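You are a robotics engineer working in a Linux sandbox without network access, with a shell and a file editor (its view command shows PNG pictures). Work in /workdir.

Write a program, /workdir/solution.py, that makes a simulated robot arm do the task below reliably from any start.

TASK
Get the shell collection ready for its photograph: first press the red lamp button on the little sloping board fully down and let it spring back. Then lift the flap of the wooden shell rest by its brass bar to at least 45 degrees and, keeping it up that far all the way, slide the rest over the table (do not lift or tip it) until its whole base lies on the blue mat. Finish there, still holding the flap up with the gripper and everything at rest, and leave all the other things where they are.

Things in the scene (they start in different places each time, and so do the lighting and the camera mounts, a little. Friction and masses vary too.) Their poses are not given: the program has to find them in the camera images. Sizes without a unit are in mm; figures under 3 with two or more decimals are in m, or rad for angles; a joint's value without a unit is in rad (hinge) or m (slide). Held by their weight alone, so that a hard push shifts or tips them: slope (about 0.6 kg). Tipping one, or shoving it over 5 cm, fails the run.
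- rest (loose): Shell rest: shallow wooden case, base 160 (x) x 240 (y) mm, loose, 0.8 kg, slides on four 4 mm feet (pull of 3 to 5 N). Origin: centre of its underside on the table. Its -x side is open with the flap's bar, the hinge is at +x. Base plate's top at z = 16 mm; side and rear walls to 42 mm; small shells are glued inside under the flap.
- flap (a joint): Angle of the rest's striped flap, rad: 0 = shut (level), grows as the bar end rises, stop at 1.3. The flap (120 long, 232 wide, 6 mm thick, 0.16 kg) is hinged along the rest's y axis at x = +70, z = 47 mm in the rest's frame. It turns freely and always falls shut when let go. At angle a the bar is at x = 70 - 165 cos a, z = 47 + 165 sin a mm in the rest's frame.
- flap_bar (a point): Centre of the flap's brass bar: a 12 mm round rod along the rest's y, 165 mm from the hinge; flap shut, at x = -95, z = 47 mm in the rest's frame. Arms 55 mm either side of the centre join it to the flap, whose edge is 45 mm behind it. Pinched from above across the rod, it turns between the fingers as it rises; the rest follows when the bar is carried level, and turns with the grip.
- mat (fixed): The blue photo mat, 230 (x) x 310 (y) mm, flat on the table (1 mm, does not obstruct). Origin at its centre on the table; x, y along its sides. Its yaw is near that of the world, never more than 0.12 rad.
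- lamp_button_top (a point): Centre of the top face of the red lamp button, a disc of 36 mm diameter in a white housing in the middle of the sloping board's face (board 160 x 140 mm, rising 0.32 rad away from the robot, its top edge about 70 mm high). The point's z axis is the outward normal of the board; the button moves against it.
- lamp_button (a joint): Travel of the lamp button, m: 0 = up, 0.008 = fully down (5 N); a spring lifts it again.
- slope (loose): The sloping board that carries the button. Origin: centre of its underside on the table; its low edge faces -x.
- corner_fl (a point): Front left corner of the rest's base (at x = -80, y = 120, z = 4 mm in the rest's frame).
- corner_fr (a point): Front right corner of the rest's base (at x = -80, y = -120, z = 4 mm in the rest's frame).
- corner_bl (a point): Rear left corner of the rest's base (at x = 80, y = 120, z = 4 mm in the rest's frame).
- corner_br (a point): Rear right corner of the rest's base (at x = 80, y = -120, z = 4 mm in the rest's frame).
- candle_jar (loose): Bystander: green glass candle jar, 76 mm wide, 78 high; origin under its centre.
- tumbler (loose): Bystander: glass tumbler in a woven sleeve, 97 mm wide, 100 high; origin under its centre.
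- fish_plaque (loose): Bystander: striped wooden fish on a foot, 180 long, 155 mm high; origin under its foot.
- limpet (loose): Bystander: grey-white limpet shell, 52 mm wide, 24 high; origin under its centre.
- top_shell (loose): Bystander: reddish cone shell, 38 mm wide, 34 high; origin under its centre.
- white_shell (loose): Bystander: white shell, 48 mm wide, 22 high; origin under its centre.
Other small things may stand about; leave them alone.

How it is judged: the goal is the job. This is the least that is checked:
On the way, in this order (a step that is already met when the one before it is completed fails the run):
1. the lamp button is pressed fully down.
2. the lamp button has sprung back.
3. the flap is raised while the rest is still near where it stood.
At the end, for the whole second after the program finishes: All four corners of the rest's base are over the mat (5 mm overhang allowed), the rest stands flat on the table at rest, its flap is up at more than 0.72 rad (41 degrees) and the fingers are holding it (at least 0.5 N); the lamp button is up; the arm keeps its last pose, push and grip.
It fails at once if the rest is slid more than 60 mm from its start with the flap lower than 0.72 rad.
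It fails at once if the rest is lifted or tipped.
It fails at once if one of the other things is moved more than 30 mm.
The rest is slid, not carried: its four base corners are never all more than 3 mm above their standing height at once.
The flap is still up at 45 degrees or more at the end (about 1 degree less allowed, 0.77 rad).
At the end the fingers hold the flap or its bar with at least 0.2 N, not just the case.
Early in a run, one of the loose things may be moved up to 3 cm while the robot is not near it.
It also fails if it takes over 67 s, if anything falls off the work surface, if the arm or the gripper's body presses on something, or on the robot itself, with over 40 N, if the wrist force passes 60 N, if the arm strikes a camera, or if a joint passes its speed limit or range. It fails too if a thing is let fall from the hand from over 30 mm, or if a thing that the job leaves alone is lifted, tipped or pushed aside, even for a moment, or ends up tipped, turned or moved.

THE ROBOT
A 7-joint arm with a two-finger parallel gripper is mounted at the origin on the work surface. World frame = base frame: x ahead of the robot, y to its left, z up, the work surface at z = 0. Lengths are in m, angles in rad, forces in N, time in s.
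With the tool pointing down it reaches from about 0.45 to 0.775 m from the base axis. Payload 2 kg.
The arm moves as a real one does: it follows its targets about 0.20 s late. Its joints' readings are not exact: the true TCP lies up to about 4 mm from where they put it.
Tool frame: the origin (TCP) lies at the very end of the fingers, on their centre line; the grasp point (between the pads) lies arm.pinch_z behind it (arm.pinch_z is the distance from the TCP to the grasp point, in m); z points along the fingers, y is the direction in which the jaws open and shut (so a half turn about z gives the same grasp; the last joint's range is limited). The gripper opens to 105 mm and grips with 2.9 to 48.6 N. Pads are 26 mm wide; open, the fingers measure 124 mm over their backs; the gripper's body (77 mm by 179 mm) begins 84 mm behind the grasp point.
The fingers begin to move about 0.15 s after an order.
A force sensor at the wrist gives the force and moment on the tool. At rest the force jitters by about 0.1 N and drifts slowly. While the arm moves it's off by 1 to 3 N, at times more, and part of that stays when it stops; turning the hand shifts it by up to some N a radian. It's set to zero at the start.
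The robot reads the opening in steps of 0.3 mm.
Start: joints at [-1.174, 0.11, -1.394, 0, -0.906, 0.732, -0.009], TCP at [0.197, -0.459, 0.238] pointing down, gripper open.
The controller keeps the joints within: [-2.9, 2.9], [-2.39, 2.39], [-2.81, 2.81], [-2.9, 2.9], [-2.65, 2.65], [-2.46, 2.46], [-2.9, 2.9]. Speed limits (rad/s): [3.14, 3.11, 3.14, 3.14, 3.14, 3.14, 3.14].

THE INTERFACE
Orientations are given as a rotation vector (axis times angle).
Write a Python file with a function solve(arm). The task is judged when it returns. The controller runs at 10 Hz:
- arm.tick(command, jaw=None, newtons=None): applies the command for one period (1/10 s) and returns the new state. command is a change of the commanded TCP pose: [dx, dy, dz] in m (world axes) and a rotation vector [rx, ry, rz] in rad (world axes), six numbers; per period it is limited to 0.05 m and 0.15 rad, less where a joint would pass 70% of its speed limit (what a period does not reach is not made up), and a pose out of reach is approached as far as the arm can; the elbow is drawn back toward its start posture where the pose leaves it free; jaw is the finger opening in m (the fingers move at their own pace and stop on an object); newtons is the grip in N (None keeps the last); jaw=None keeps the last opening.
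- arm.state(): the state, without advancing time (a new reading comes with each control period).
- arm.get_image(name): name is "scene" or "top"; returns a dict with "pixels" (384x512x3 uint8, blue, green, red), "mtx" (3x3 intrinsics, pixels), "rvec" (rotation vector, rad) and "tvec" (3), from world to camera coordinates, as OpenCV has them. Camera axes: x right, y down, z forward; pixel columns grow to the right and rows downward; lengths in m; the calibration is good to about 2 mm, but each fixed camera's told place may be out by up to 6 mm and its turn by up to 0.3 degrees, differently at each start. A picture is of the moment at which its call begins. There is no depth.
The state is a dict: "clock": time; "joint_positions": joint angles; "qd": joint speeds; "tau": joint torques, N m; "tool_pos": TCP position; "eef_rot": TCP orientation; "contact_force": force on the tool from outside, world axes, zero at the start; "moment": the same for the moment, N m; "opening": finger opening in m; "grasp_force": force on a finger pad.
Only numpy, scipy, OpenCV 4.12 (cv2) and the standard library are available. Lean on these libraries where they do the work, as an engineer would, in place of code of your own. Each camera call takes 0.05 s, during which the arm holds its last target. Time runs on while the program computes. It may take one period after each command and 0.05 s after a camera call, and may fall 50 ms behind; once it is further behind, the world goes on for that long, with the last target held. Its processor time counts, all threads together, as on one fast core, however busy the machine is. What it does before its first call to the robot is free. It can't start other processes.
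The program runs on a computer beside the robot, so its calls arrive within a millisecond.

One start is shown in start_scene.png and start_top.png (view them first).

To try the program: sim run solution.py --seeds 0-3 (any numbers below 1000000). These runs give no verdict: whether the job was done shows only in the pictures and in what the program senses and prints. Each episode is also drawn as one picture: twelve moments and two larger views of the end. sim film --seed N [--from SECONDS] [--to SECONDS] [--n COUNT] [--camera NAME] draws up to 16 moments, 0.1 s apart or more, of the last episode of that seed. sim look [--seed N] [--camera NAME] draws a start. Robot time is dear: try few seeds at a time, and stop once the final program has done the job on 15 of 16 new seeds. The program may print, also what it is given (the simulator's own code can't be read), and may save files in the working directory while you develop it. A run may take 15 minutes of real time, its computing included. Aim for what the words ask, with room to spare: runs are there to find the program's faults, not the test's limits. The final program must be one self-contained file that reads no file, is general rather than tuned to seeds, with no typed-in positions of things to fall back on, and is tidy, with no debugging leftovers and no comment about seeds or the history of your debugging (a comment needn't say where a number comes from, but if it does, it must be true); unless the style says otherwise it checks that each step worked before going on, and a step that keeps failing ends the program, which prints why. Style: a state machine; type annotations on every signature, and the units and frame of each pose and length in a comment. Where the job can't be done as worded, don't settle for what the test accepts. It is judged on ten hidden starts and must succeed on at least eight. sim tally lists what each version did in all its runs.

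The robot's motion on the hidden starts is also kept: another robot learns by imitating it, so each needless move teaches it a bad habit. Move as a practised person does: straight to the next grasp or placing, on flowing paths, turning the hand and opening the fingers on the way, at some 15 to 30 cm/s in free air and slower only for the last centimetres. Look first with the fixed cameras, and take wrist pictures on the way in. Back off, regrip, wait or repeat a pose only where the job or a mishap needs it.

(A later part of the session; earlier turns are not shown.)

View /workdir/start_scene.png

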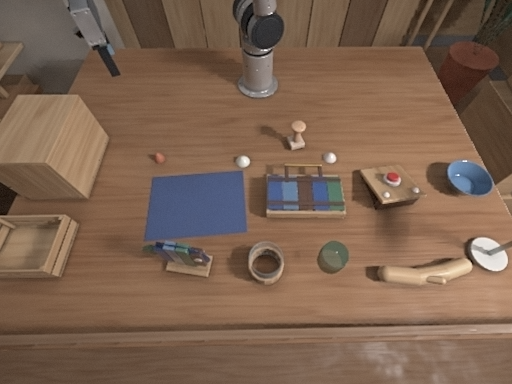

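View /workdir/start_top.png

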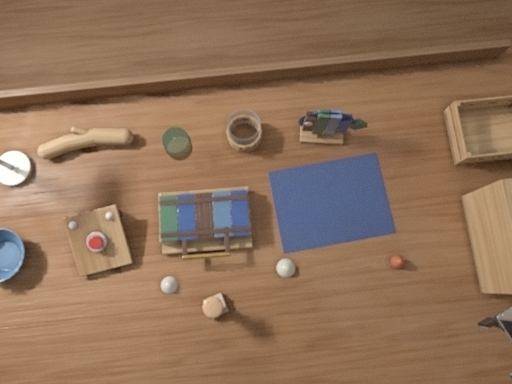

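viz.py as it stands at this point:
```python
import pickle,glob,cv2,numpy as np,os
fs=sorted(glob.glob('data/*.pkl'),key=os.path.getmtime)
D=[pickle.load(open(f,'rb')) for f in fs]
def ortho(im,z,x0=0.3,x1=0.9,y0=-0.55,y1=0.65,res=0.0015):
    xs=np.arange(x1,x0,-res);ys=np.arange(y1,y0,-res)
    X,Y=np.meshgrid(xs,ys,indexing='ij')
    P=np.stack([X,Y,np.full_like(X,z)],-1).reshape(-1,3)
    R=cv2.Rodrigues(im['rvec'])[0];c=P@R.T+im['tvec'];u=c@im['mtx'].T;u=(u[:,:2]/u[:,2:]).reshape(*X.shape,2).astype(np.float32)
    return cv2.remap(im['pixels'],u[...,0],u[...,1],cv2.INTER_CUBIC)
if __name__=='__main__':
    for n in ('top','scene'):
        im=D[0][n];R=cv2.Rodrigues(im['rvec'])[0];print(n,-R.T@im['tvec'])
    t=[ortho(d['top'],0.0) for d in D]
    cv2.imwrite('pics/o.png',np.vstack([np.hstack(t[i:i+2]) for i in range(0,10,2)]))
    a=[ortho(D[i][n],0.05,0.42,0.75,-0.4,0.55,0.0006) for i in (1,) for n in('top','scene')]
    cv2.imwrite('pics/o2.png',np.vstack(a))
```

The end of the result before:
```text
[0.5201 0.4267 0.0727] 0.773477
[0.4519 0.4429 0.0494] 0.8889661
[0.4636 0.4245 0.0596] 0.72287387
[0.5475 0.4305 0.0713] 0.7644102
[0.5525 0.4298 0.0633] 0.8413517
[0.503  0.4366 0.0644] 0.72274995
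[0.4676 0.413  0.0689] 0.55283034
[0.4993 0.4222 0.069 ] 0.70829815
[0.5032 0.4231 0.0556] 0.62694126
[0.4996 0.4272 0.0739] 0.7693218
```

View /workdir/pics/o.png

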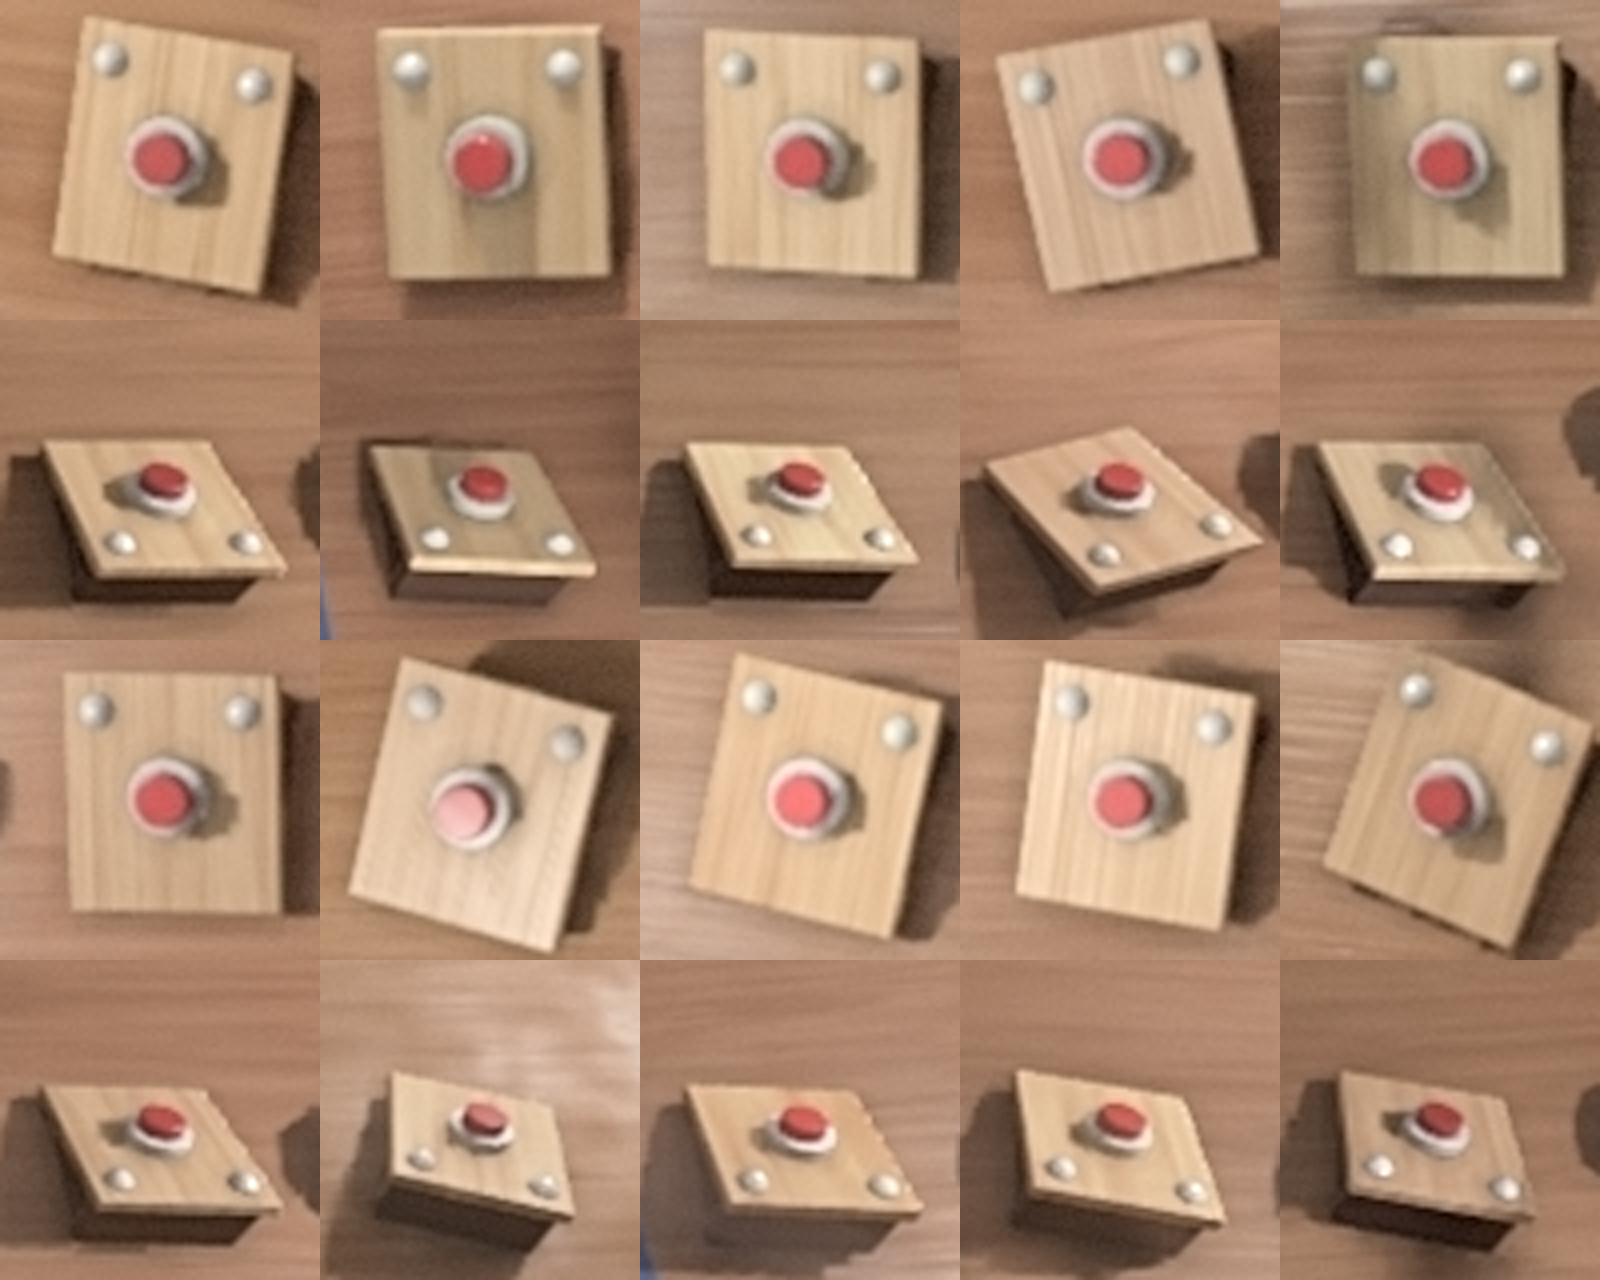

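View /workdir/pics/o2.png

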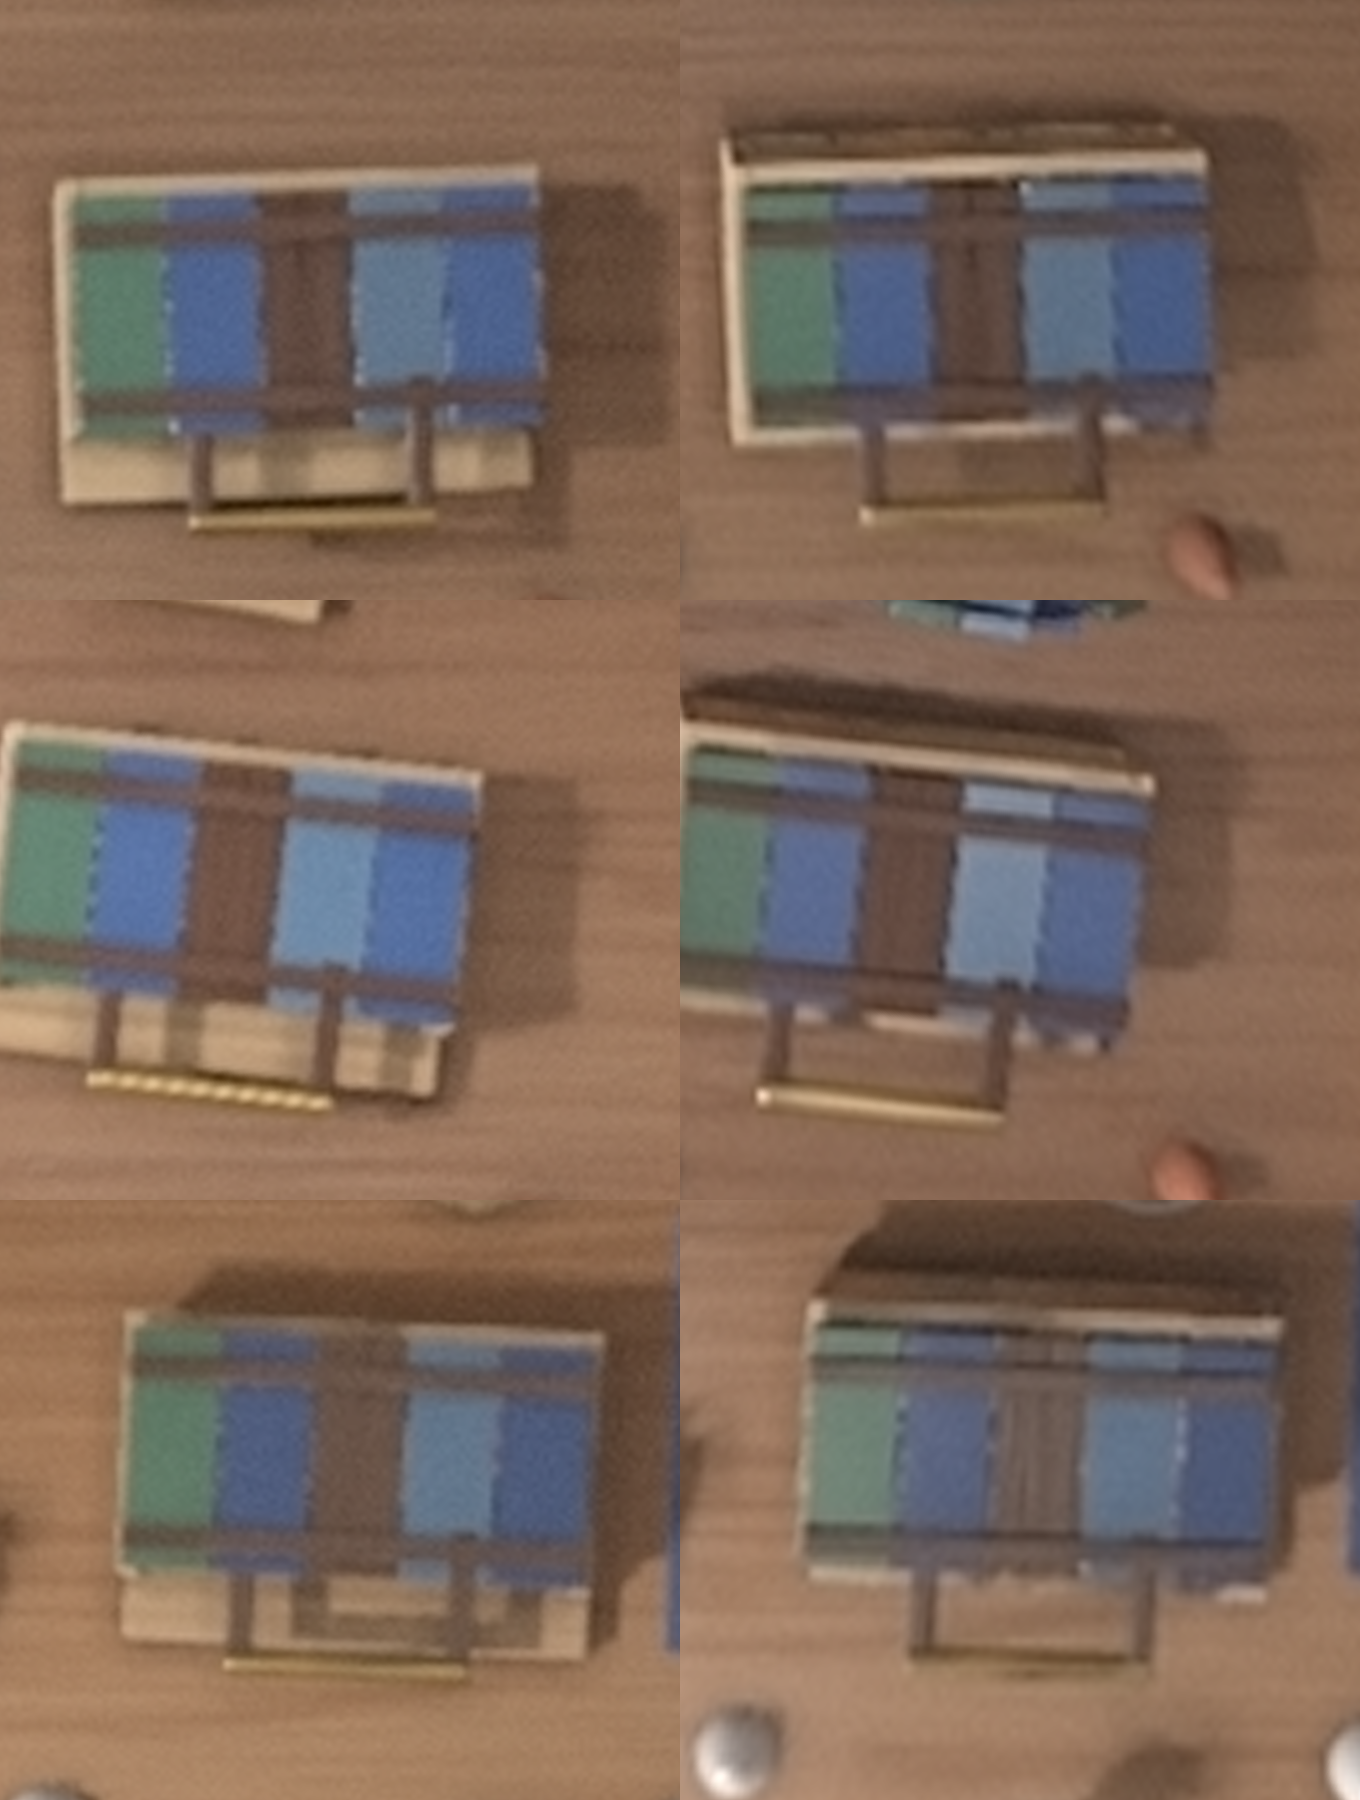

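```bash
cd /workdir; cat > percep.py <<'E'
from __future__ import annotations
from dataclasses import dataclass
from typing import Any, Callable
import cv2
import numpy as np
from scipy.optimize import least_squares
from scipy.spatial.transform import Rotation

Array = np.ndarray
# --- geometry
HINGE = np.array([0.070, 0.0, 0.047])
BAR_RADIUS = 0.165
BOARD_TILT = 0.32
CAP_MIDDLE_Z = 0.065

# ---- PERCEPTION
CAMERAS = ("top", "scene")
SEARCH_X, SEARCH_Y = (0.28, 0.86), (-0.62, 0.66)  # m, world: the table within reach
COARSE_STEP = 0.004  # m per cell of the search grid
MODEL_STEP = 0.002  # m per cell of a colour model

# Colours as (log B/R, log G/R), which hardly change with shade.
WOOD, DARK_WOOD, WHITE, RED = (-0.52, -0.24), (-0.45, -0.32), (-0.10, -0.05), (-0.80, -0.85)
GREEN, BLUE, PALE_BLUE, MAT_BLUE = (0.12, 0.33), (0.70, 0.25), (0.42, 0.22), (0.62, 0.24)


def turn(yaw: float, pitch: float = 0.0) -> Rotation:
    """Pitch about y, then yaw about the world's z (rad)."""
    return Rotation.from_euler("yz", [pitch, yaw])


def to_world(pose: Array, points: Array) -> Array:
    """Points (m) of a thing's frame in the world; pose is (x m, y m, yaw rad), world."""
    return points @ turn(pose[2]).as_matrix().T + [pose[0], pose[1], 0.0]


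class View:
    """One calibrated picture, as colour ratios that can be sampled at world points."""

    def __init__(self, image: dict[str, Array]) -> None:
        log = np.log(cv2.GaussianBlur(image["pixels"].astype(np.float32), (0, 0), 0.7) + 4.0)
        self.colours = log[..., :2] - log[..., 2:]
        extrinsic = np.column_stack([cv2.Rodrigues(image["rvec"])[0], image["tvec"]])
        self.projection = image["mtx"] @ extrinsic

    def sample(self, points: Array) -> Array:
        """Colours seen at a grid of points (rows x columns x 3; m, world)."""
        pixels = cv2.perspectiveTransform(points, self.projection).astype(np.float32)
        return cv2.remap(self.colours, pixels, None, cv2.INTER_LINEAR,
                         borderMode=cv2.BORDER_REPLICATE)


def grid(xs: tuple[float, float], ys: tuple[float, float], step: float, z: float = 0.0) -> Array:
    """Level grid of points (m), x down the rows and y along the columns."""
    x, y = np.meshgrid(np.arange(xs[0], xs[1] + step / 2, step),
                       np.arange(ys[0], ys[1] + step / 2, step), indexing="ij")
    return np.dstack([x, y, np.full_like(x, z)])


def standardise(colours: Array) -> Array:
    """Take the tint and the contrast of the lighting out of a patch."""
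    centred = colours - colours.mean(axis=(0, 1))
    return centred / (np.linalg.norm(centred) + 1e-9)


@dataclass
class Model:
    """What a thing looks like: a grid of surface points and their colours."""
    points: Array  # m, the thing's frame
    colours: Array

    def __post_init__(self) -> None:
        self.colours = standardise(cv2.GaussianBlur(self.colours.astype(np.float32), (0, 0), 1.2))
E
cat >> percep.py <<'E'

    def search(self, view: View) -> Array:
        """Rough pose (x m, y m, yaw rad; world) of the best match on the table."""
        height = float(self.points[..., 2].mean())
        table = grid(SEARCH_X, SEARCH_Y, COARSE_STEP, height)
        template = cv2.resize(self.colours, None, fx=MODEL_STEP / COARSE_STEP,
                              fy=MODEL_STEP / COARSE_STEP, interpolation=cv2.INTER_AREA)
        middle = np.array([*table.mean(axis=(0, 1))[:2], 0.0])
        best_score, best_pose = -np.inf, middle
        for yaw in np.linspace(-0.5, 0.5, 11):
            turned = to_world(middle + [0.0, 0.0, yaw], table - middle)
            scores = cv2.matchTemplate(view.sample(turned), template, cv2.TM_CCOEFF_NORMED)
            _, score, _, (column, row) = cv2.minMaxLoc(scores)
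            if score > best_score:
                origin = turned[row, column] - turn(yaw).apply(self.points[0, 0])
                best_score, best_pose = score, np.array([origin[0], origin[1], yaw])
        return best_pose

    def fit(self, view: View, guess: Array) -> tuple[Array, float]:
        """Pose (x m, y m, yaw rad; world) refined from a guess, and its correlation."""
        scale = np.array([0.001, 0.001, 0.01])

        def misfit(step: Array) -> Array:
            seen = view.sample(to_world(guess + step * scale, self.points))
            return (standardise(seen) - self.colours).ravel().astype(float)

        def slopes(step: Array) -> Array:
            return np.column_stack([(misfit(step + d) - misfit(step - d)) for d in np.eye(3) / 2])

        result = least_squares(misfit, np.zeros(3), slopes, method="lm", ftol=1e-3, max_nfev=15)
        return guess + result.x * scale, 1.0 - result.cost


def mat_model() -> Model:
    """The mat with a rim of table round it; frame: the mat's."""
    points = grid((-0.127, 0.127), (-0.167, 0.167), MODEL_STEP)
    inside = np.clip(((0.115, 0.155) - np.abs(points[..., :2])) / MODEL_STEP + 0.5, 0, 1).prod(axis=2)
    return Model(points, np.add(WOOD, inside[..., None] * np.subtract(MAT_BLUE, WOOD)))


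def flap_model(angle: float) -> Model:
    """The flap's striped face, raised by an angle (rad); frame: the rest's."""
    points = grid((-0.057, 0.077), (-0.119, 0.119), MODEL_STEP, 0.050)
    x, y = points[..., 0], points[..., 1]
    stripes = np.array([WOOD, BLUE, PALE_BLUE, DARK_WOOD, BLUE, GREEN, WOOD])
    colours = stripes[np.digitize(y, np.linspace(-0.116, 0.116, 6))]
    colours[(np.abs(x - 0.052) < 0.006) | (np.abs(x + 0.036) < 0.006)] = DARK_WOOD  # battens
    colours[(np.abs(np.abs(y) - 0.055) < 0.005) & (x < -0.026)] = DARK_WOOD  # arms of the bar
    colours[np.abs(x - 0.010) > 0.060] = WOOD
    return Model((points - HINGE) @ turn(0.0, angle).as_matrix().T + HINGE, colours)


def button_model() -> Model:
    """The red cap, its housing and the board's two white knobs; origin under the cap."""
    points = grid((-0.041, 0.075), (-0.065, 0.065), MODEL_STEP, CAP_MIDDLE_Z)
    x, y = points[..., 0], points[..., 1]
    colours = np.full((*x.shape, 2), WOOD)
    colours[np.hypot(x - 0.059, np.abs(y) - 0.048) < 0.011] = WHITE
    colours[np.hypot(x / np.cos(BOARD_TILT), y) < 0.027] = WHITE
    colours[np.hypot(x / np.cos(BOARD_TILT), y) < 0.019] = RED
    return Model(points, colours)
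E
cat > t1.py <<'E'
from viz import *
from percep import *
import time
cv2.setNumThreads(1)
np.set_printoptions(precision=4,suppress=True,linewidth=160)
M={'mat':mat_model(),'flap':flap_model(0),'btn':button_model()}
rows=[]
for k,m in M.items():
    print(k);acc={n:[] for n in CAMERAS};dd=[]
    for d in D:
        o=[]
        for n in CAMERAS:
            t0=time.process_time();v=View(d[n]);g=m.search(v);t1=time.process_time();p,s=m.fit(v,g);t2=time.process_time()
            o.append((p,s))
            v.colours=d[n]['pixels'].astype(np.float32)
            acc[n].append(v.sample(to_world(p,grid((-0.13,0.13),(-0.17,0.17),0.0005,m.points[0,0,2]))))
        dd.append(o[0][0]-o[1][0])
        print(o[0][0],round(o[0][1],2),round(o[1][1],2),dd[-1],'%.3f %.3f'%(t1-t0,t2-t1))
    print('mean',np.mean(dd,0),np.std(dd,0))
    ims=[np.mean(acc[n],0).astype(np.uint8) for n in CAMERAS]
    for im in ims:
        for i in range(0,521,20): im[i,::4]=(0,0,0) if i!=260 else 255
        for j in range(0,681,20): im[::4,j]=(0,0,0) if j!=340 else 255
    rows.append(np.hstack(ims))
cv2.imwrite('pics/o.png',np.vstack(rows[1:]))
E
OMP_NUM_THREADS=1 python3 t1.py
```

View /workdir/pics/o.png

```text
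mat
[ 0.5892 -0.2065 -0.1078] 0.98 0.95 [ 0.0073 -0.003  -0.0021] 0.095 0.071
[ 0.5775  0.1574 -0.0216] 0.97 0.96 [-0.0084  0.0064 -0.0017] 0.086 0.048
[ 0.5552  0.0918 -0.082 ] 0.97 0.96 [-0.0008 -0.0024 -0.0024] 0.095 0.071
[ 0.5992 -0.1933  0.0508] 0.96 0.93 [ 0.0015  0.0004 -0.0158] 0.090 0.052
[ 0.5981  0.1398 -0.1124] 0.97 0.96 [ 0.0001  0.0027 -0.0044] 0.098 0.056
[ 0.5794 -0.232  -0.082 ] 0.96 0.94 [-0.0038  0.0047 -0.0063] 0.089 0.050
[ 0.6099 -0.2151 -0.0376] 0.97 0.91 [ 0.0005  0.001  -0.0068] 0.111 0.068
[0.5885 0.1462 0.0788] 0.98 0.96 [ 0.0063 -0.0052  0.0035] 0.100 0.062
[ 0.6022 -0.2367 -0.0329] 0.98 0.94 [-0.0049 -0.0013  0.0028] 0.096 0.049
[0.6075 0.102  0.0989] 0.97 0.96 [ 0.0092  0.0013 -0.0049] 0.094 0.052
mean [ 0.0007  0.0004 -0.0038] [0.0053 0.0034 0.0052]
flap
[ 0.5686  0.1002 -0.1635] 0.93 0.9 [ 0.0087 -0.0019 -0.0045] 0.096 0.034
[ 0.5643 -0.223   0.1811] 0.92 0.88 [-0.0097  0.006  -0.0011] 0.094 0.035
[ 0.5551 -0.2333  0.0341] 0.94 0.9 [-0.0006 -0.0046 -0.0017] 0.096 0.035
[ 0.5889  0.0959 -0.1971] 0.93 0.89 [ 0.0044 -0.0001 -0.0058] 0.094 0.025
[ 0.5506 -0.2328 -0.0879] 0.92 0.89 [-0.0017  0.0047 -0.0056] 0.093 0.040
[ 0.6     0.1162 -0.1707] 0.93 0.9 [-0.0017  0.0006 -0.0062] 0.098 0.026
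[ 0.5812  0.102  -0.0477] 0.93 0.88 [0.0006 0.0005 0.0002] 0.104 0.031
[ 0.569  -0.1953 -0.1078] 0.93 0.91 [ 0.0084 -0.0042  0.0024] 0.098 0.028
[0.57   0.1516 0.113 ] 0.93 0.9 [-0.0042 -0.0001 -0.0021] 0.099 0.033
[ 0.5967 -0.1878  0.1098] 0.93 0.9 [ 0.0081  0.001  -0.004 ] 0.094 0.026
mean [ 0.0012  0.0002 -0.0028] [0.0058 0.0032 0.0027]
btn
[ 0.5215  0.4301 -0.0004] 0.9 0.8 [ 0.0078 -0.0016 -0.005 ] 0.120 0.008
[ 0.4514  0.4389 -0.0883] 0.89 0.77 [-0.0107  0.0071 -0.0095] 0.119 0.018
[ 0.4632  0.4224 -0.0048] 0.89 0.78 [-0.0036  0.0007 -0.0332] 0.108 0.010
[0.5486 0.4327 0.2524] 0.91 0.8 [ 0.0056 -0.0023 -0.0221] 0.119 0.012
[ 0.5528  0.4299 -0.0242] 0.89 0.79 [ 0.0006  0.0013 -0.0119] 0.119 0.009
[ 0.5025  0.4355 -0.0036] 0.9 0.8 [ 0.0004 -0.0025 -0.0381] 0.116 0.010
[ 0.4637  0.4146 -0.2405] 0.69 0.8 [ 0.0006 -0.0024  0.0054] 0.129 0.022
[ 0.4987  0.4214 -0.1112] 0.93 0.82 [ 0.004  -0.0067 -0.0281] 0.115 0.012
[ 0.5015  0.4195 -0.142 ] 0.88 0.79 [-0.0073  0.0014 -0.0268] 0.120 0.013
[ 0.5014  0.4323 -0.2667] 0.91 0.81 [ 0.009   0.0002 -0.0076] 0.119 0.013
mean [ 0.0006 -0.0005 -0.0177] [0.0061 0.0034 0.0133]
```

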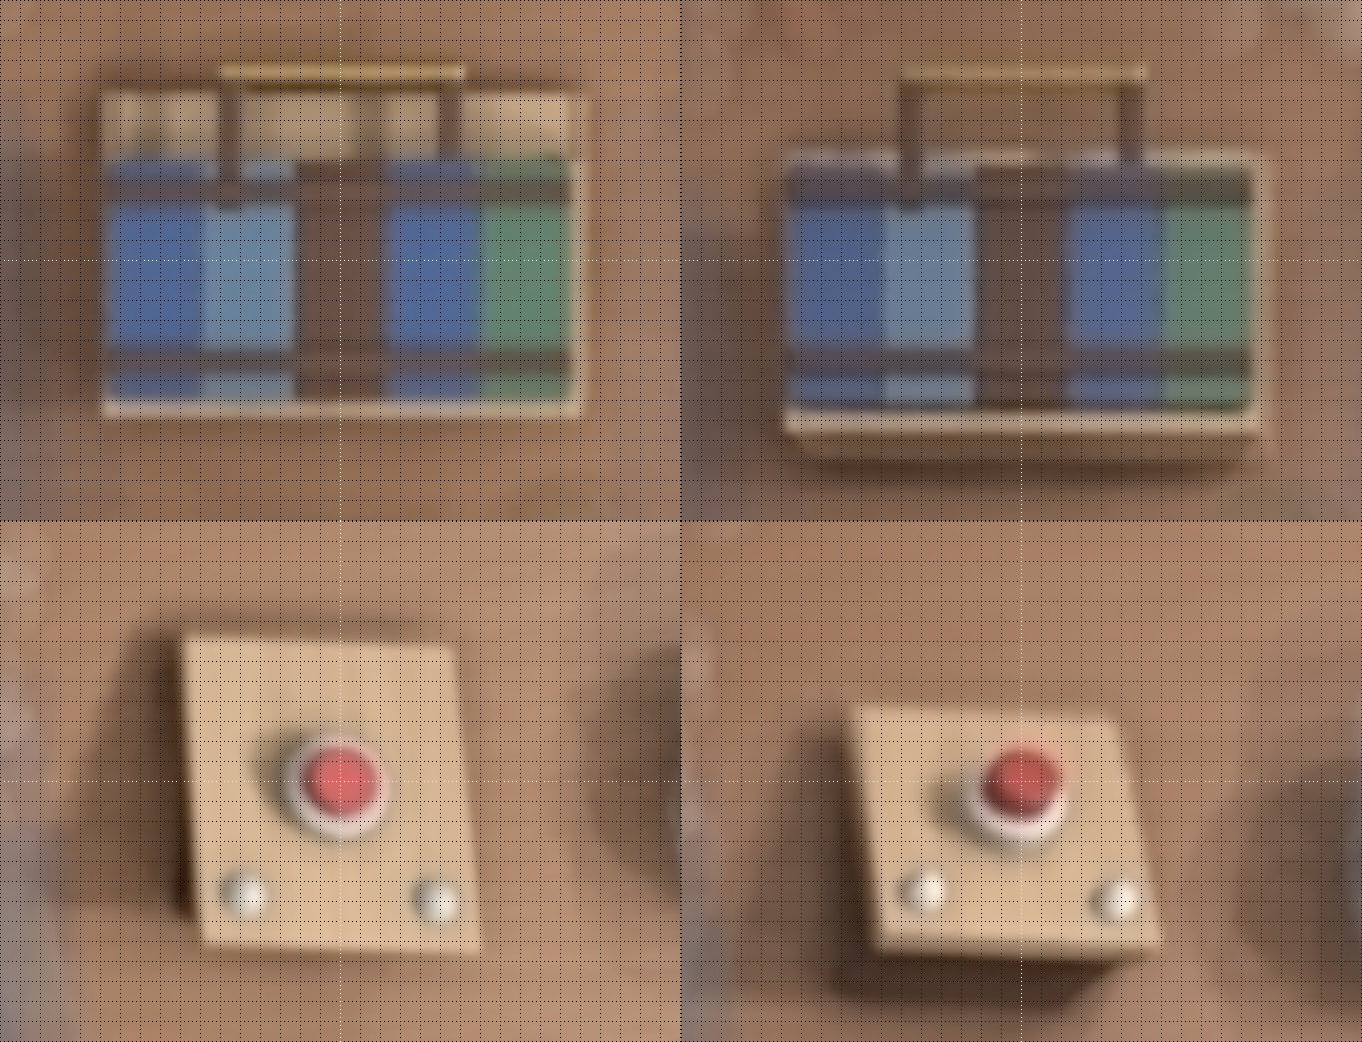

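```bash
cd /workdir; cat > solution.py <<'E'
"""Press the lamp button, raise the shell rest's flap and slide the rest onto the mat.

Lengths are in m, angles in rad, forces in N and times in s. "World" is the robot's base
frame. A "table pose" is (x m, y m, yaw rad) in the world.
"""
from __future__ import annotations

from dataclasses import dataclass
from enum import Enum, auto
from typing import Any, Callable

import cv2
import numpy as np
from scipy.interpolate import BPoly
from scipy.optimize import least_squares
from scipy.spatial.transform import Rotation

Array = np.ndarray

# The things.
HINGE = np.array([0.070, 0.0, 0.047])  # m, rest's frame
BAR_ARM = 0.165  # m from the hinge to the bar
BAR_DIAMETER = 0.012  # m
BASE_CORNERS = np.array([[x, y, 0.0] for x in (-0.08, 0.08) for y in (-0.12, 0.12)])  # m, rest's frame
MAT_HALF = np.array([0.115, 0.155])  # m, mat's frame
BOARD_TILT = 0.32  # rad
CAP_MIDDLE_Z = 0.065  # m, world: middle of the part of the red cap that shows
CAP_HALF_HEIGHT = 0.005  # m from there to its top, along the board's normal
BUTTON_TRAVEL = 0.008  # m

# The motion.
PERIOD = 0.1  # s
FREE_SPEED, FLAP_SPEED, SLIDE_SPEED = 0.28, 0.15, 0.15  # m/s
TOUCH_SPEED = 0.025  # m/s
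ACCELERATION = 0.45  # m/s^2
STANDOFF = 0.012  # m above the button, along its normal, where the press begins
PRESS_FORCE = 10.0  # N, twice what the button's spring takes
FLAP_ANGLE = 0.90  # rad
BAR_OPENING = 0.044  # m: keeps the inner finger midway between the bar and the flap's edge
TURNING_GRIP, SLIDING_GRIP = 10.0, 35.0  # N
ATTEMPTS = 3

# The pictures.
CAMERAS = ("top", "scene")
SEARCH_CENTRE = np.array([0.57, 0.0, 0.0])  # table pose: the middle of the arm's reach
SEARCH_SPAN = np.array([0.20, 0.58, 0.5])  # m, m, rad to either side of it
TRACK_SPAN = np.array([0.045, 0.045, 0.2])  # m, m, rad to either side of the last sighting
MODEL_STEP, SEARCH_STEP = 0.002, 0.006  # m per cell
MIN_MATCH = 0.6  # correlation

# Colours as (log B/R, log G/R), which hardly change with shade.
WOOD, DARK_WOOD, WHITE, RED = (-0.52, -0.24), (-0.45, -0.32), (-0.10, -0.05), (-0.80, -0.85)
GREEN, BLUE, PALE_BLUE, MAT_BLUE = (0.12, 0.33), (0.70, 0.25), (0.42, 0.22), (0.62, 0.24)


class Abort(Exception):
    """The job cannot go on; the message says why."""


# ---------------------------------------------------------------- geometry

def turn(yaw: float, pitch: float = 0.0) -> Rotation:
    """Pitch about y, then yaw about z (rad)."""
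    return Rotation.from_euler("yz", [pitch, yaw])


def to_world(pose: Array, points: Array) -> Array:
    """Points (m) in the frame of a thing at a table pose, brought into the world."""
    cos, sin = np.cos(pose[2]), np.sin(pose[2])
    return points @ np.array([[cos, sin, 0.0], [-sin, cos, 0.0], [0.0, 0.0, 1.0]]) + [*pose[:2], 0.0]


def grid(xs: tuple[float, float], ys: tuple[float, float], step: float, z: float = 0.0) -> Array:
    """Level grid of points (m), x down the rows and y along the columns."""
    x, y = np.meshgrid(np.arange(xs[0], xs[1] + step / 2, step),
                       np.arange(ys[0], ys[1] + step / 2, step), indexing="ij")
    return np.dstack([x, y, np.full_like(x, z)])


def bar_centre(angle: float) -> Array:
    """Centre of the bar (m, rest's frame) with the flap at an angle (rad)."""
    return HINGE + BAR_ARM * np.array([-np.cos(angle), 0.0, np.sin(angle)])


def hand_down(heading: float) -> Rotation:
    """Tool pointing down, jaws opening along a heading (rad from the world's x)."""
    return turn(heading + np.pi / 2) * Rotation.from_rotvec([np.pi, 0.0, 0.0])


def mat_margin(rest: Array, mat: Array) -> float:
    """How far (m) the rest's worst corner is inside the mat's edge; both are table poses."""
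    corners = turn(-mat[2]).apply(to_world(rest, BASE_CORNERS) - [*mat[:2], 0.0])
    return float((MAT_HALF - np.abs(corners[:, :2])).min())


# ---------------------------------------------------------------- seeing

class View:
    """One calibrated picture, as colour ratios that can be sampled at world points."""

    def __init__(self, image: dict[str, Array]) -> None:
        log = np.log(cv2.GaussianBlur(image["pixels"].astype(np.float32), (0, 0), 0.7) + 4.0)
        self.colours = log[..., :2] - log[..., 2:]
        extrinsic = np.column_stack([cv2.Rodrigues(image["rvec"])[0], image["tvec"]])
        self.projection = image["mtx"] @ extrinsic  # world (m) to pixels

    def sample(self, points: Array) -> Array:
        """Colours seen at a grid of points (m, world)."""
        pixels = cv2.perspectiveTransform(points, self.projection).astype(np.float32)
        return cv2.remap(self.colours, pixels, None, cv2.INTER_LINEAR,
                         borderMode=cv2.BORDER_REPLICATE)


def standardise(colours: Array) -> Array:
    """Take the tint and the contrast of the lighting out of a patch."""
    centred = colours - np.float32(cv2.mean(colours)[:2])
    return centred / (cv2.norm(centred) + 1e-9)


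class Model:
    """What a thing looks like: a grid of surface points (m, its own frame) and their colours."""

    def __init__(self, points: Array, colours: Array) -> None:
        colours = cv2.GaussianBlur(colours.astype(np.float32), (0, 0), 1.2)
        stride = round(SEARCH_STEP / MODEL_STEP)
        self.template = colours[::stride, ::stride].copy()
        self.points = points[::2, ::2].copy()
        self.colours = standardise(colours[::2, ::2].copy())

    def search(self, view: View, centre: Array, span: Array) -> Array:
        """Rough table pose of the best match within a span (m, m, rad) of a table pose."""
        low, high = self.points[0, 0, :2] - span[:2], self.points[-1, -1, :2] + span[:2]
        area = grid((low[0], high[0]), (low[1], high[1]), SEARCH_STEP, self.points[..., 2].mean())
        matches = []
        for yaw in centre[2] + np.arange(-span[2], span[2] + 0.05, 0.1):
            turned = to_world(np.array([*centre[:2], yaw]), area)
            scores = cv2.matchTemplate(view.sample(turned), self.template, cv2.TM_CCOEFF_NORMED)
            _, score, _, (column, row) = cv2.minMaxLoc(scores)
            origin = turned[row, column] - turn(yaw).apply(self.points[0, 0])
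            matches.append((score, origin[0], origin[1], yaw))
        return np.array(max(matches)[1:])

    def fit(self, view: View, guess: Array) -> Array | None:
        """Table pose refined from a guess, or None if the thing is not to be seen there."""
        unit = np.array([0.001, 0.001, 0.01])  # m, m, rad

        def misfit(step: Array) -> Array:
            seen = view.sample(to_world(guess + step * unit, self.points))
            return (standardise(seen) - self.colours).ravel().astype(float)

        def slopes(step: Array) -> Array:
            return np.column_stack([misfit(step + d) - misfit(step - d) for d in np.eye(3) / 2])

        result = least_squares(misfit, np.zeros(3), slopes, method="lm", ftol=1e-3, max_nfev=15)
        correlation = 1.0 - result.cost
        return guess + result.x * unit if correlation > MIN_MATCH else None


def mat_model() -> Model:
    """The mat with a rim of table round it (m, mat's frame)."""
    points = grid((-0.128, 0.128), (-0.168, 0.168), MODEL_STEP)
    inside = (np.abs(points[..., :2]) < MAT_HALF).all(axis=2)
    return Model(points, np.where(inside[..., None], MAT_BLUE, WOOD))


def flap_model(angle: float) -> Model:
    """The flap's striped face, raised by an angle (rad; m, rest's frame)."""
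    points = grid((-0.057, 0.077), (-0.119, 0.121), MODEL_STEP, 0.050)
    x, y = points[..., 0], points[..., 1]
    stripes = np.array([WOOD, BLUE, PALE_BLUE, DARK_WOOD, BLUE, GREEN, WOOD])
    colours = stripes[np.digitize(y, np.linspace(-0.116, 0.116, 6))]
    colours[(np.abs(x - 0.052) < 0.006) | (np.abs(x + 0.036) < 0.006)] = DARK_WOOD  # battens
    colours[(np.abs(np.abs(y) - 0.055) < 0.005) & (x < -0.026)] = DARK_WOOD  # arms of the bar
    colours[np.abs(x - 0.010) > 0.060] = WOOD
    return Model((points - HINGE) @ turn(0.0, angle).as_matrix().T + HINGE, colours)


def button_model() -> Model:
    """The red cap, its housing and the board's two white knobs (m, origin under the cap)."""
    points = grid((-0.040, 0.076), (-0.064, 0.064), MODEL_STEP, CAP_MIDDLE_Z)
    x, y = points[..., 0], points[..., 1]
    points[x > 0.040, 2] += 0.008  # the knobs are higher up the board
    colours = np.full((*x.shape, 2), WOOD)
    colours[np.hypot(x - 0.058, np.abs(y) - 0.047) < 0.011] = WHITE
    colours[np.hypot(x / np.cos(BOARD_TILT), y) < 0.027] = WHITE
    colours[np.hypot(x / np.cos(BOARD_TILT), y) < 0.019] = RED
    return Model(points, colours)


class Thing:
    """Table pose of a thing: the mean of both cameras at first, then tracked by either."""

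    def __init__(self, name: str, model: Model, views: dict[str, View]) -> None:
        self.model = model
        for view in views.values():
            guess = model.search(view, SEARCH_CENTRE, SEARCH_SPAN)
            fits = {camera: model.fit(views[camera], guess) for camera in views}
            seen = {camera: pose for camera, pose in fits.items() if pose is not None}
            if seen:
                break
        else:
            raise Abort(f"the {name} is not to be seen")
        self.pose: Array = np.mean(list(seen.values()), axis=0)
        self.bias = {camera: seen.get(camera, self.pose) - self.pose for camera in views}

    def track(self, camera: str, view: View) -> bool:
        """Update the pose from a new picture; False if the thing is hidden in it."""
        guess = self.model.search(view, self.pose + self.bias[camera], TRACK_SPAN)
        pose = self.model.fit(view, guess)
        if pose is not None:
            self.pose = pose - self.bias[camera]
        return pose is not None


# ---------------------------------------------------------------- moving

@dataclass
class Path:
    """A TCP path: close-set points (m, world) and the orientation (world) at its end."""
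    points: Array
    rotation: Rotation

    @property
    def distances(self) -> Array:
        """Distance (m) along the path to each point."""
        return np.append(0.0, np.linalg.norm(np.diff(self.points, axis=0), axis=1).cumsum())


def curve(controls: list[Array], rotation: Rotation) -> Path:
    """Bezier curve of control points (m, world)."""
    return Path(BPoly(np.array(controls)[:, None], [0.0, 1.0])(np.linspace(0, 1, 200)), rotation)


class Hand:
    """Streams TCP targets to the arm and keeps count of the commanded pose."""

    def __init__(self, arm: Any) -> None:
        self.arm = arm
        self.state: dict[str, Any] = arm.state()
        self.position = np.array(self.state["tool_pos"])  # m, world, commanded
        self.rotation = Rotation.from_rotvec(self.state["eef_rot"])  # world, commanded
        self.speed = 0.0  # m/s, commanded
        self.jaw: float | None = None  # m
        self.grip: float | None = None  # N

    @property
    def force(self) -> Array:
        """Force on the tool (N, world)."""
        return np.array(self.state["contact_force"])

    def step(self, position: Array, rotation: Rotation) -> None:
        """Command a TCP pose (m, world) for one period."""
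        shift = position - self.position
        command = [*shift, *(rotation * self.rotation.inv()).as_rotvec()]
        self.state = self.arm.tick(command, jaw=self.jaw, newtons=self.grip)
        self.position, self.rotation = position, rotation
        self.speed = float(np.linalg.norm(shift)) / PERIOD

    def hold(self, periods: int = 1) -> None:
        """Keep the commanded pose."""
        for _ in range(periods):
            self.step(self.position, self.rotation)

    def follow(self, path: Path, top_speed: float, end_speed: float = 0.0, turn_share: float = 1.0,
               watch: Callable[[float], Path | None] = lambda left: None) -> None:
        """Run along a path at speeds in m/s, turning the hand over the first share of it.

        watch is called each period with the distance left (m). It may return a revised
        path, which the hand then eases over to.
        """
        first, revised, done = self.rotation, path, 0.0
        speed = self.speed
        while done < 1.0:
            length = path.distances[-1]
            revised = watch((1.0 - done) * length) or revised
            drift = (revised.rotation * path.rotation.inv()).as_rotvec()
            path = Path(path.points + 0.35 * (revised.points - path.points),
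                        Rotation.from_rotvec(0.35 * drift) * path.rotation)
            gain = ACCELERATION * PERIOD
            braking = np.sqrt((end_speed + gain / 2) ** 2
                              + 2 * ACCELERATION * (1.0 - done) * length) - gain / 2
            speed = min(top_speed, speed + gain, braking)
            done = min(1.0, done + speed * PERIOD / length)
            along = path.distances
            position = np.array([np.interp(done * along[-1], along, axis) for axis in path.points.T])
            share = (1.0 - np.cos(np.pi * min(1.0, done / turn_share))) / 2
            self.step(position,
                      Rotation.from_rotvec(share * (path.rotation * first.inv()).as_rotvec()) * first)


# ---------------------------------------------------------------- the job

class Step(Enum):
    LOOK = auto()
    REACH_BUTTON = auto()
    PRESS = auto()
    REACH_BAR = auto()
    PINCH = auto()
    RAISE_FLAP = auto()
    SLIDE = auto()
    CHECK = auto()
    DONE = auto()


class Job:
    """The state machine: each step does its part, checks it and names the next step."""

    button: Thing
    rest: Thing
    mat: Thing

    def __init__(self, arm: Any) -> None:
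        self.models = {"button": button_model(), "rest": flap_model(0.0), "mat": mat_model()}
        self.raised_flap = flap_model(FLAP_ANGLE)
        self.arm = arm
        self.hand = Hand(arm)

    def run(self) -> None:
        actions: dict[Step, Callable[[], Step]] = {
            Step.LOOK: self.look, Step.REACH_BUTTON: self.reach_button, Step.PRESS: self.press,
            Step.REACH_BAR: self.reach_bar, Step.PINCH: self.pinch,
            Step.RAISE_FLAP: self.raise_flap, Step.SLIDE: self.slide, Step.CHECK: self.check}
        step = Step.LOOK
        while step is not Step.DONE:
            step = actions[step]()

    def view(self, camera: str) -> View:
        return View(self.arm.get_image(camera))

    def look(self) -> Step:
        views = {camera: self.view(camera) for camera in CAMERAS}
        self.button, self.rest, self.mat = (Thing(name, model, views)
                                            for name, model in self.models.items())
        return Step.REACH_BUTTON

    def button_axis(self) -> tuple[Array, Array]:
        normal = turn(self.button.pose[2], -BOARD_TILT).apply([0.0, 0.0, 1.0])
        return np.array([*self.button.pose[:2], CAP_MIDDLE_Z]) + CAP_HALF_HEIGHT * normal, normal

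    def reach_button(self) -> Step:
        start = self.hand.position
        heading = 0.4
        seen = False

        def plan() -> Path:
            top, normal = self.button_axis()
            tilt = Rotation.align_vectors([normal], [[0.0, 0.0, 1.0]])[0]
            above = top + 0.13 * normal
            swing = np.array([0.65, -0.25, start[2]])
            return curve([start, swing, above, above, top + STANDOFF * normal], tilt * hand_down(heading))

        def watch(left: float) -> Path | None:
            nonlocal seen
            if left < 0.13 and not seen:
                seen = self.button.track("scene", self.view("scene"))
                return plan()
            return None

        self.hand.jaw, self.hand.grip = 0.0, TURNING_GRIP
        self.hand.follow(plan(), FREE_SPEED, TOUCH_SPEED, 0.92, watch)
        return Step.PRESS

    def press(self) -> Step:
        top, normal = self.button_axis()
        hand = self.hand
        for _ in range(40):
            hand.step(hand.position - normal * 0.001, hand.rotation)
            if hand.force @ normal > PRESS_FORCE:
                break
        hand.hold(3)
        for _ in range(14):
            hand.step(hand.position + normal * 0.001, hand.rotation)
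        return Step.REACH_BAR

    def grasp_point(self, rest: Array, angle: float) -> Array:
        return to_world(rest, bar_centre(angle)) - [0.0, 0.0, self.arm.pinch_z + 0.001]

    def reach_bar(self) -> Step:
        start = self.hand.position
        away = start - 0.10 * self.hand.rotation.apply([0.0, 0.0, 1.0])
        seen = False

        def plan() -> Path:
            goal = self.grasp_point(self.rest.pose, 0.0)
            above = goal + [0.0, 0.0, 0.12]
            return curve([start, away, above, above, above, goal], hand_down(self.rest.pose[2]))

        def watch(left: float) -> Path | None:
            nonlocal seen
            if np.linalg.norm(self.hand.position - start) > 0.02 and not seen:
                self.hand.jaw = BAR_OPENING
                seen = self.rest.track("scene", self.view("scene"))
                return plan()
            return None

        self.hand.follow(plan(), FREE_SPEED, 0.0, 0.8, watch)
        return Step.PINCH

    def pinch(self) -> Step:
        self.hand.jaw = 0.0
        self.hand.hold(10)
        return Step.RAISE_FLAP

    def raise_flap(self) -> Step:
        arc = np.array([self.grasp_point(self.rest.pose, a) for a in np.linspace(0, FLAP_ANGLE, 60)])
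        self.hand.follow(Path(arc, self.hand.rotation), FLAP_SPEED)
        self.hand.grip = SLIDING_GRIP
        self.hand.hold(2)
        return Step.SLIDE

    def slide(self) -> Step:
        goal = self.grasp_point(self.mat.pose, FLAP_ANGLE)
        self.hand.follow(curve([self.hand.position, goal], hand_down(self.mat.pose[2])), SLIDE_SPEED)
        self.hand.hold(4)
        return Step.CHECK

    def check(self) -> Step:
        for c in CAMERAS:
            print(c, self.raised_flap.fit(self.view(c), self.mat.pose), self.mat.pose + self.mat.bias[c])
        return Step.DONE


def solve(arm: Any) -> None:
    """Do the job, or print why it stopped."""
    cv2.setNumThreads(1)
    try:
        Job(arm).run()
    except Abort as reason:
        print(f"Stopped: {reason}")
E
cat > wrap.py <<'E'

# ======== dev wrapper
import pickle, hashlib, os, time
np.set_printoptions(precision=4,suppress=True,linewidth=200)
class Spy:
    def __init__(s,arm): s.a=arm;s.pinch_z=arm.pinch_z;s.log=[];s.ims=[];s.job=None;s.ev=[]
    def state(s): return s.a.state()
    def get_image(s,n):
        t=s.a.state()['clock'];im=s.a.get_image(n);s.ims.append((t,n,im));return im
    def tick(s,c,jaw=None,newtons=None):
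        st=s.a.tick(c,jaw=jaw,newtons=newtons);s.log.append((np.array(c),jaw,newtons,st,s.phase));return st
_solve=solve
def solve(arm):
    spy=Spy(arm)
    def deco(n):
        f=getattr(Job,'_o_'+n,None) or getattr(Job,n); setattr(Job,'_o_'+n,f)
        def g(self,*a):
            spy.phase=n;spy.job=self;t=arm.state()['clock']
            r=f(self,*a)
            spy.ev.append((n,t,{k:getattr(self,k).pose.copy() for k in('button','rest','mat') if hasattr(self,k)}))
            return r
        setattr(Job,n,g)
    for s in Step:
        if hasattr(Job,s.name.lower()): deco(s.name.lower())
    try: _solve(spy)
    finally:
        tend=arm.state()['clock']
        for n in CAMERAS: spy.get_image(n)
        h=hashlib.md5(spy.ims[0][2]['pixels'].tobytes()).hexdigest()[:6]
        pickle.dump(dict(log=spy.log,ims=spy.ims,ev=spy.ev),open(f'logs/{h}.pkl','wb'))
        print('log',h,' '.join(f'{n}@{t:.1f}' for n,t,_ in spy.ev),'end %.1f'%tend)
        print('first',spy.ev[0][2])
        for k in ('button','rest'):
            e=[x for x in spy.ev if x[0]=='reach_bar']
            if e: print(k,'moved',e[-1][2][k]-spy.ev[0][2][k],end=' ')
E
mkdir -p logs; cat > go.sh <<'E'
cd /workdir; cat solution.py wrap.py > dev.py; sim run dev.py --seeds $1
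E
cat > show.py <<'E'
import pickle,sys,numpy as np
from scipy.spatial.transform import Rotation as R
np.set_printoptions(precision=1,suppress=True,linewidth=220,floatmode='fixed',sign=' ')
d=pickle.load(open(f'logs/{sys.argv[1]}.pkl','rb'));L=d['log']
c=L[0][3]['tool_pos'].copy()
for cmd,jaw,n,s,ph in L:
    c=c+cmd[:3]
    if len(sys.argv)>2 and ph not in sys.argv[2:]: continue
    z=R.from_rotvec(s['eef_rot']).apply([0,0,-1])
    print('%.2f %-7s'%(s['clock'],ph[:7]),s['tool_pos']*1e3,'lag',(c-s['tool_pos'])*1e3,'v %3.0f'%(np.linalg.norm(cmd[:3])*1e4),'F',s['contact_force'],'Fn %.1f'%(z@s['contact_force']),'M',s['moment']*10,'o %.1f g %.1f'%(s['opening']*1e3,s['grasp_force']))
print(np.array([l[3]['joint_positions'] for l in L]).min(0),np.array([l[3]['joint_positions'] for l in L]).max(0))
E
bash go.sh 0
```

```text
seed 0: ran (17.5 s)
  peaks (forces smoothed over 0.04 s; joint_speed as a share of its limit): {'wrist_N': 16.1, 'joint_speed': 0.21}
  printed:
    top None [ 0.5992 -0.1935  0.0509]
    scene [ 0.5985 -0.1921  0.0433] [ 0.5978 -0.1939  0.0679]
    log 41236f look@0.0 reach_button@0.1 press@4.5 reach_bar@8.7 pinch@10.9 raise_flap@11.9 slide@13.4 check@16.0 end 16.1
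    first {'button': array([0.546 , 0.4337, 0.2187]), 'rest': array([ 0.5868,  0.0959, -0.194 ]), 'mat': array([ 0.5985, -0.1937,  0.0594])}
    button moved [-0.     -0.0003  0.0179] rest moved [ 0.003  -0.0172 -0.0003] 
seed 0 drawn, picture: /workdir/pics/film_11_0.png
1 run
```

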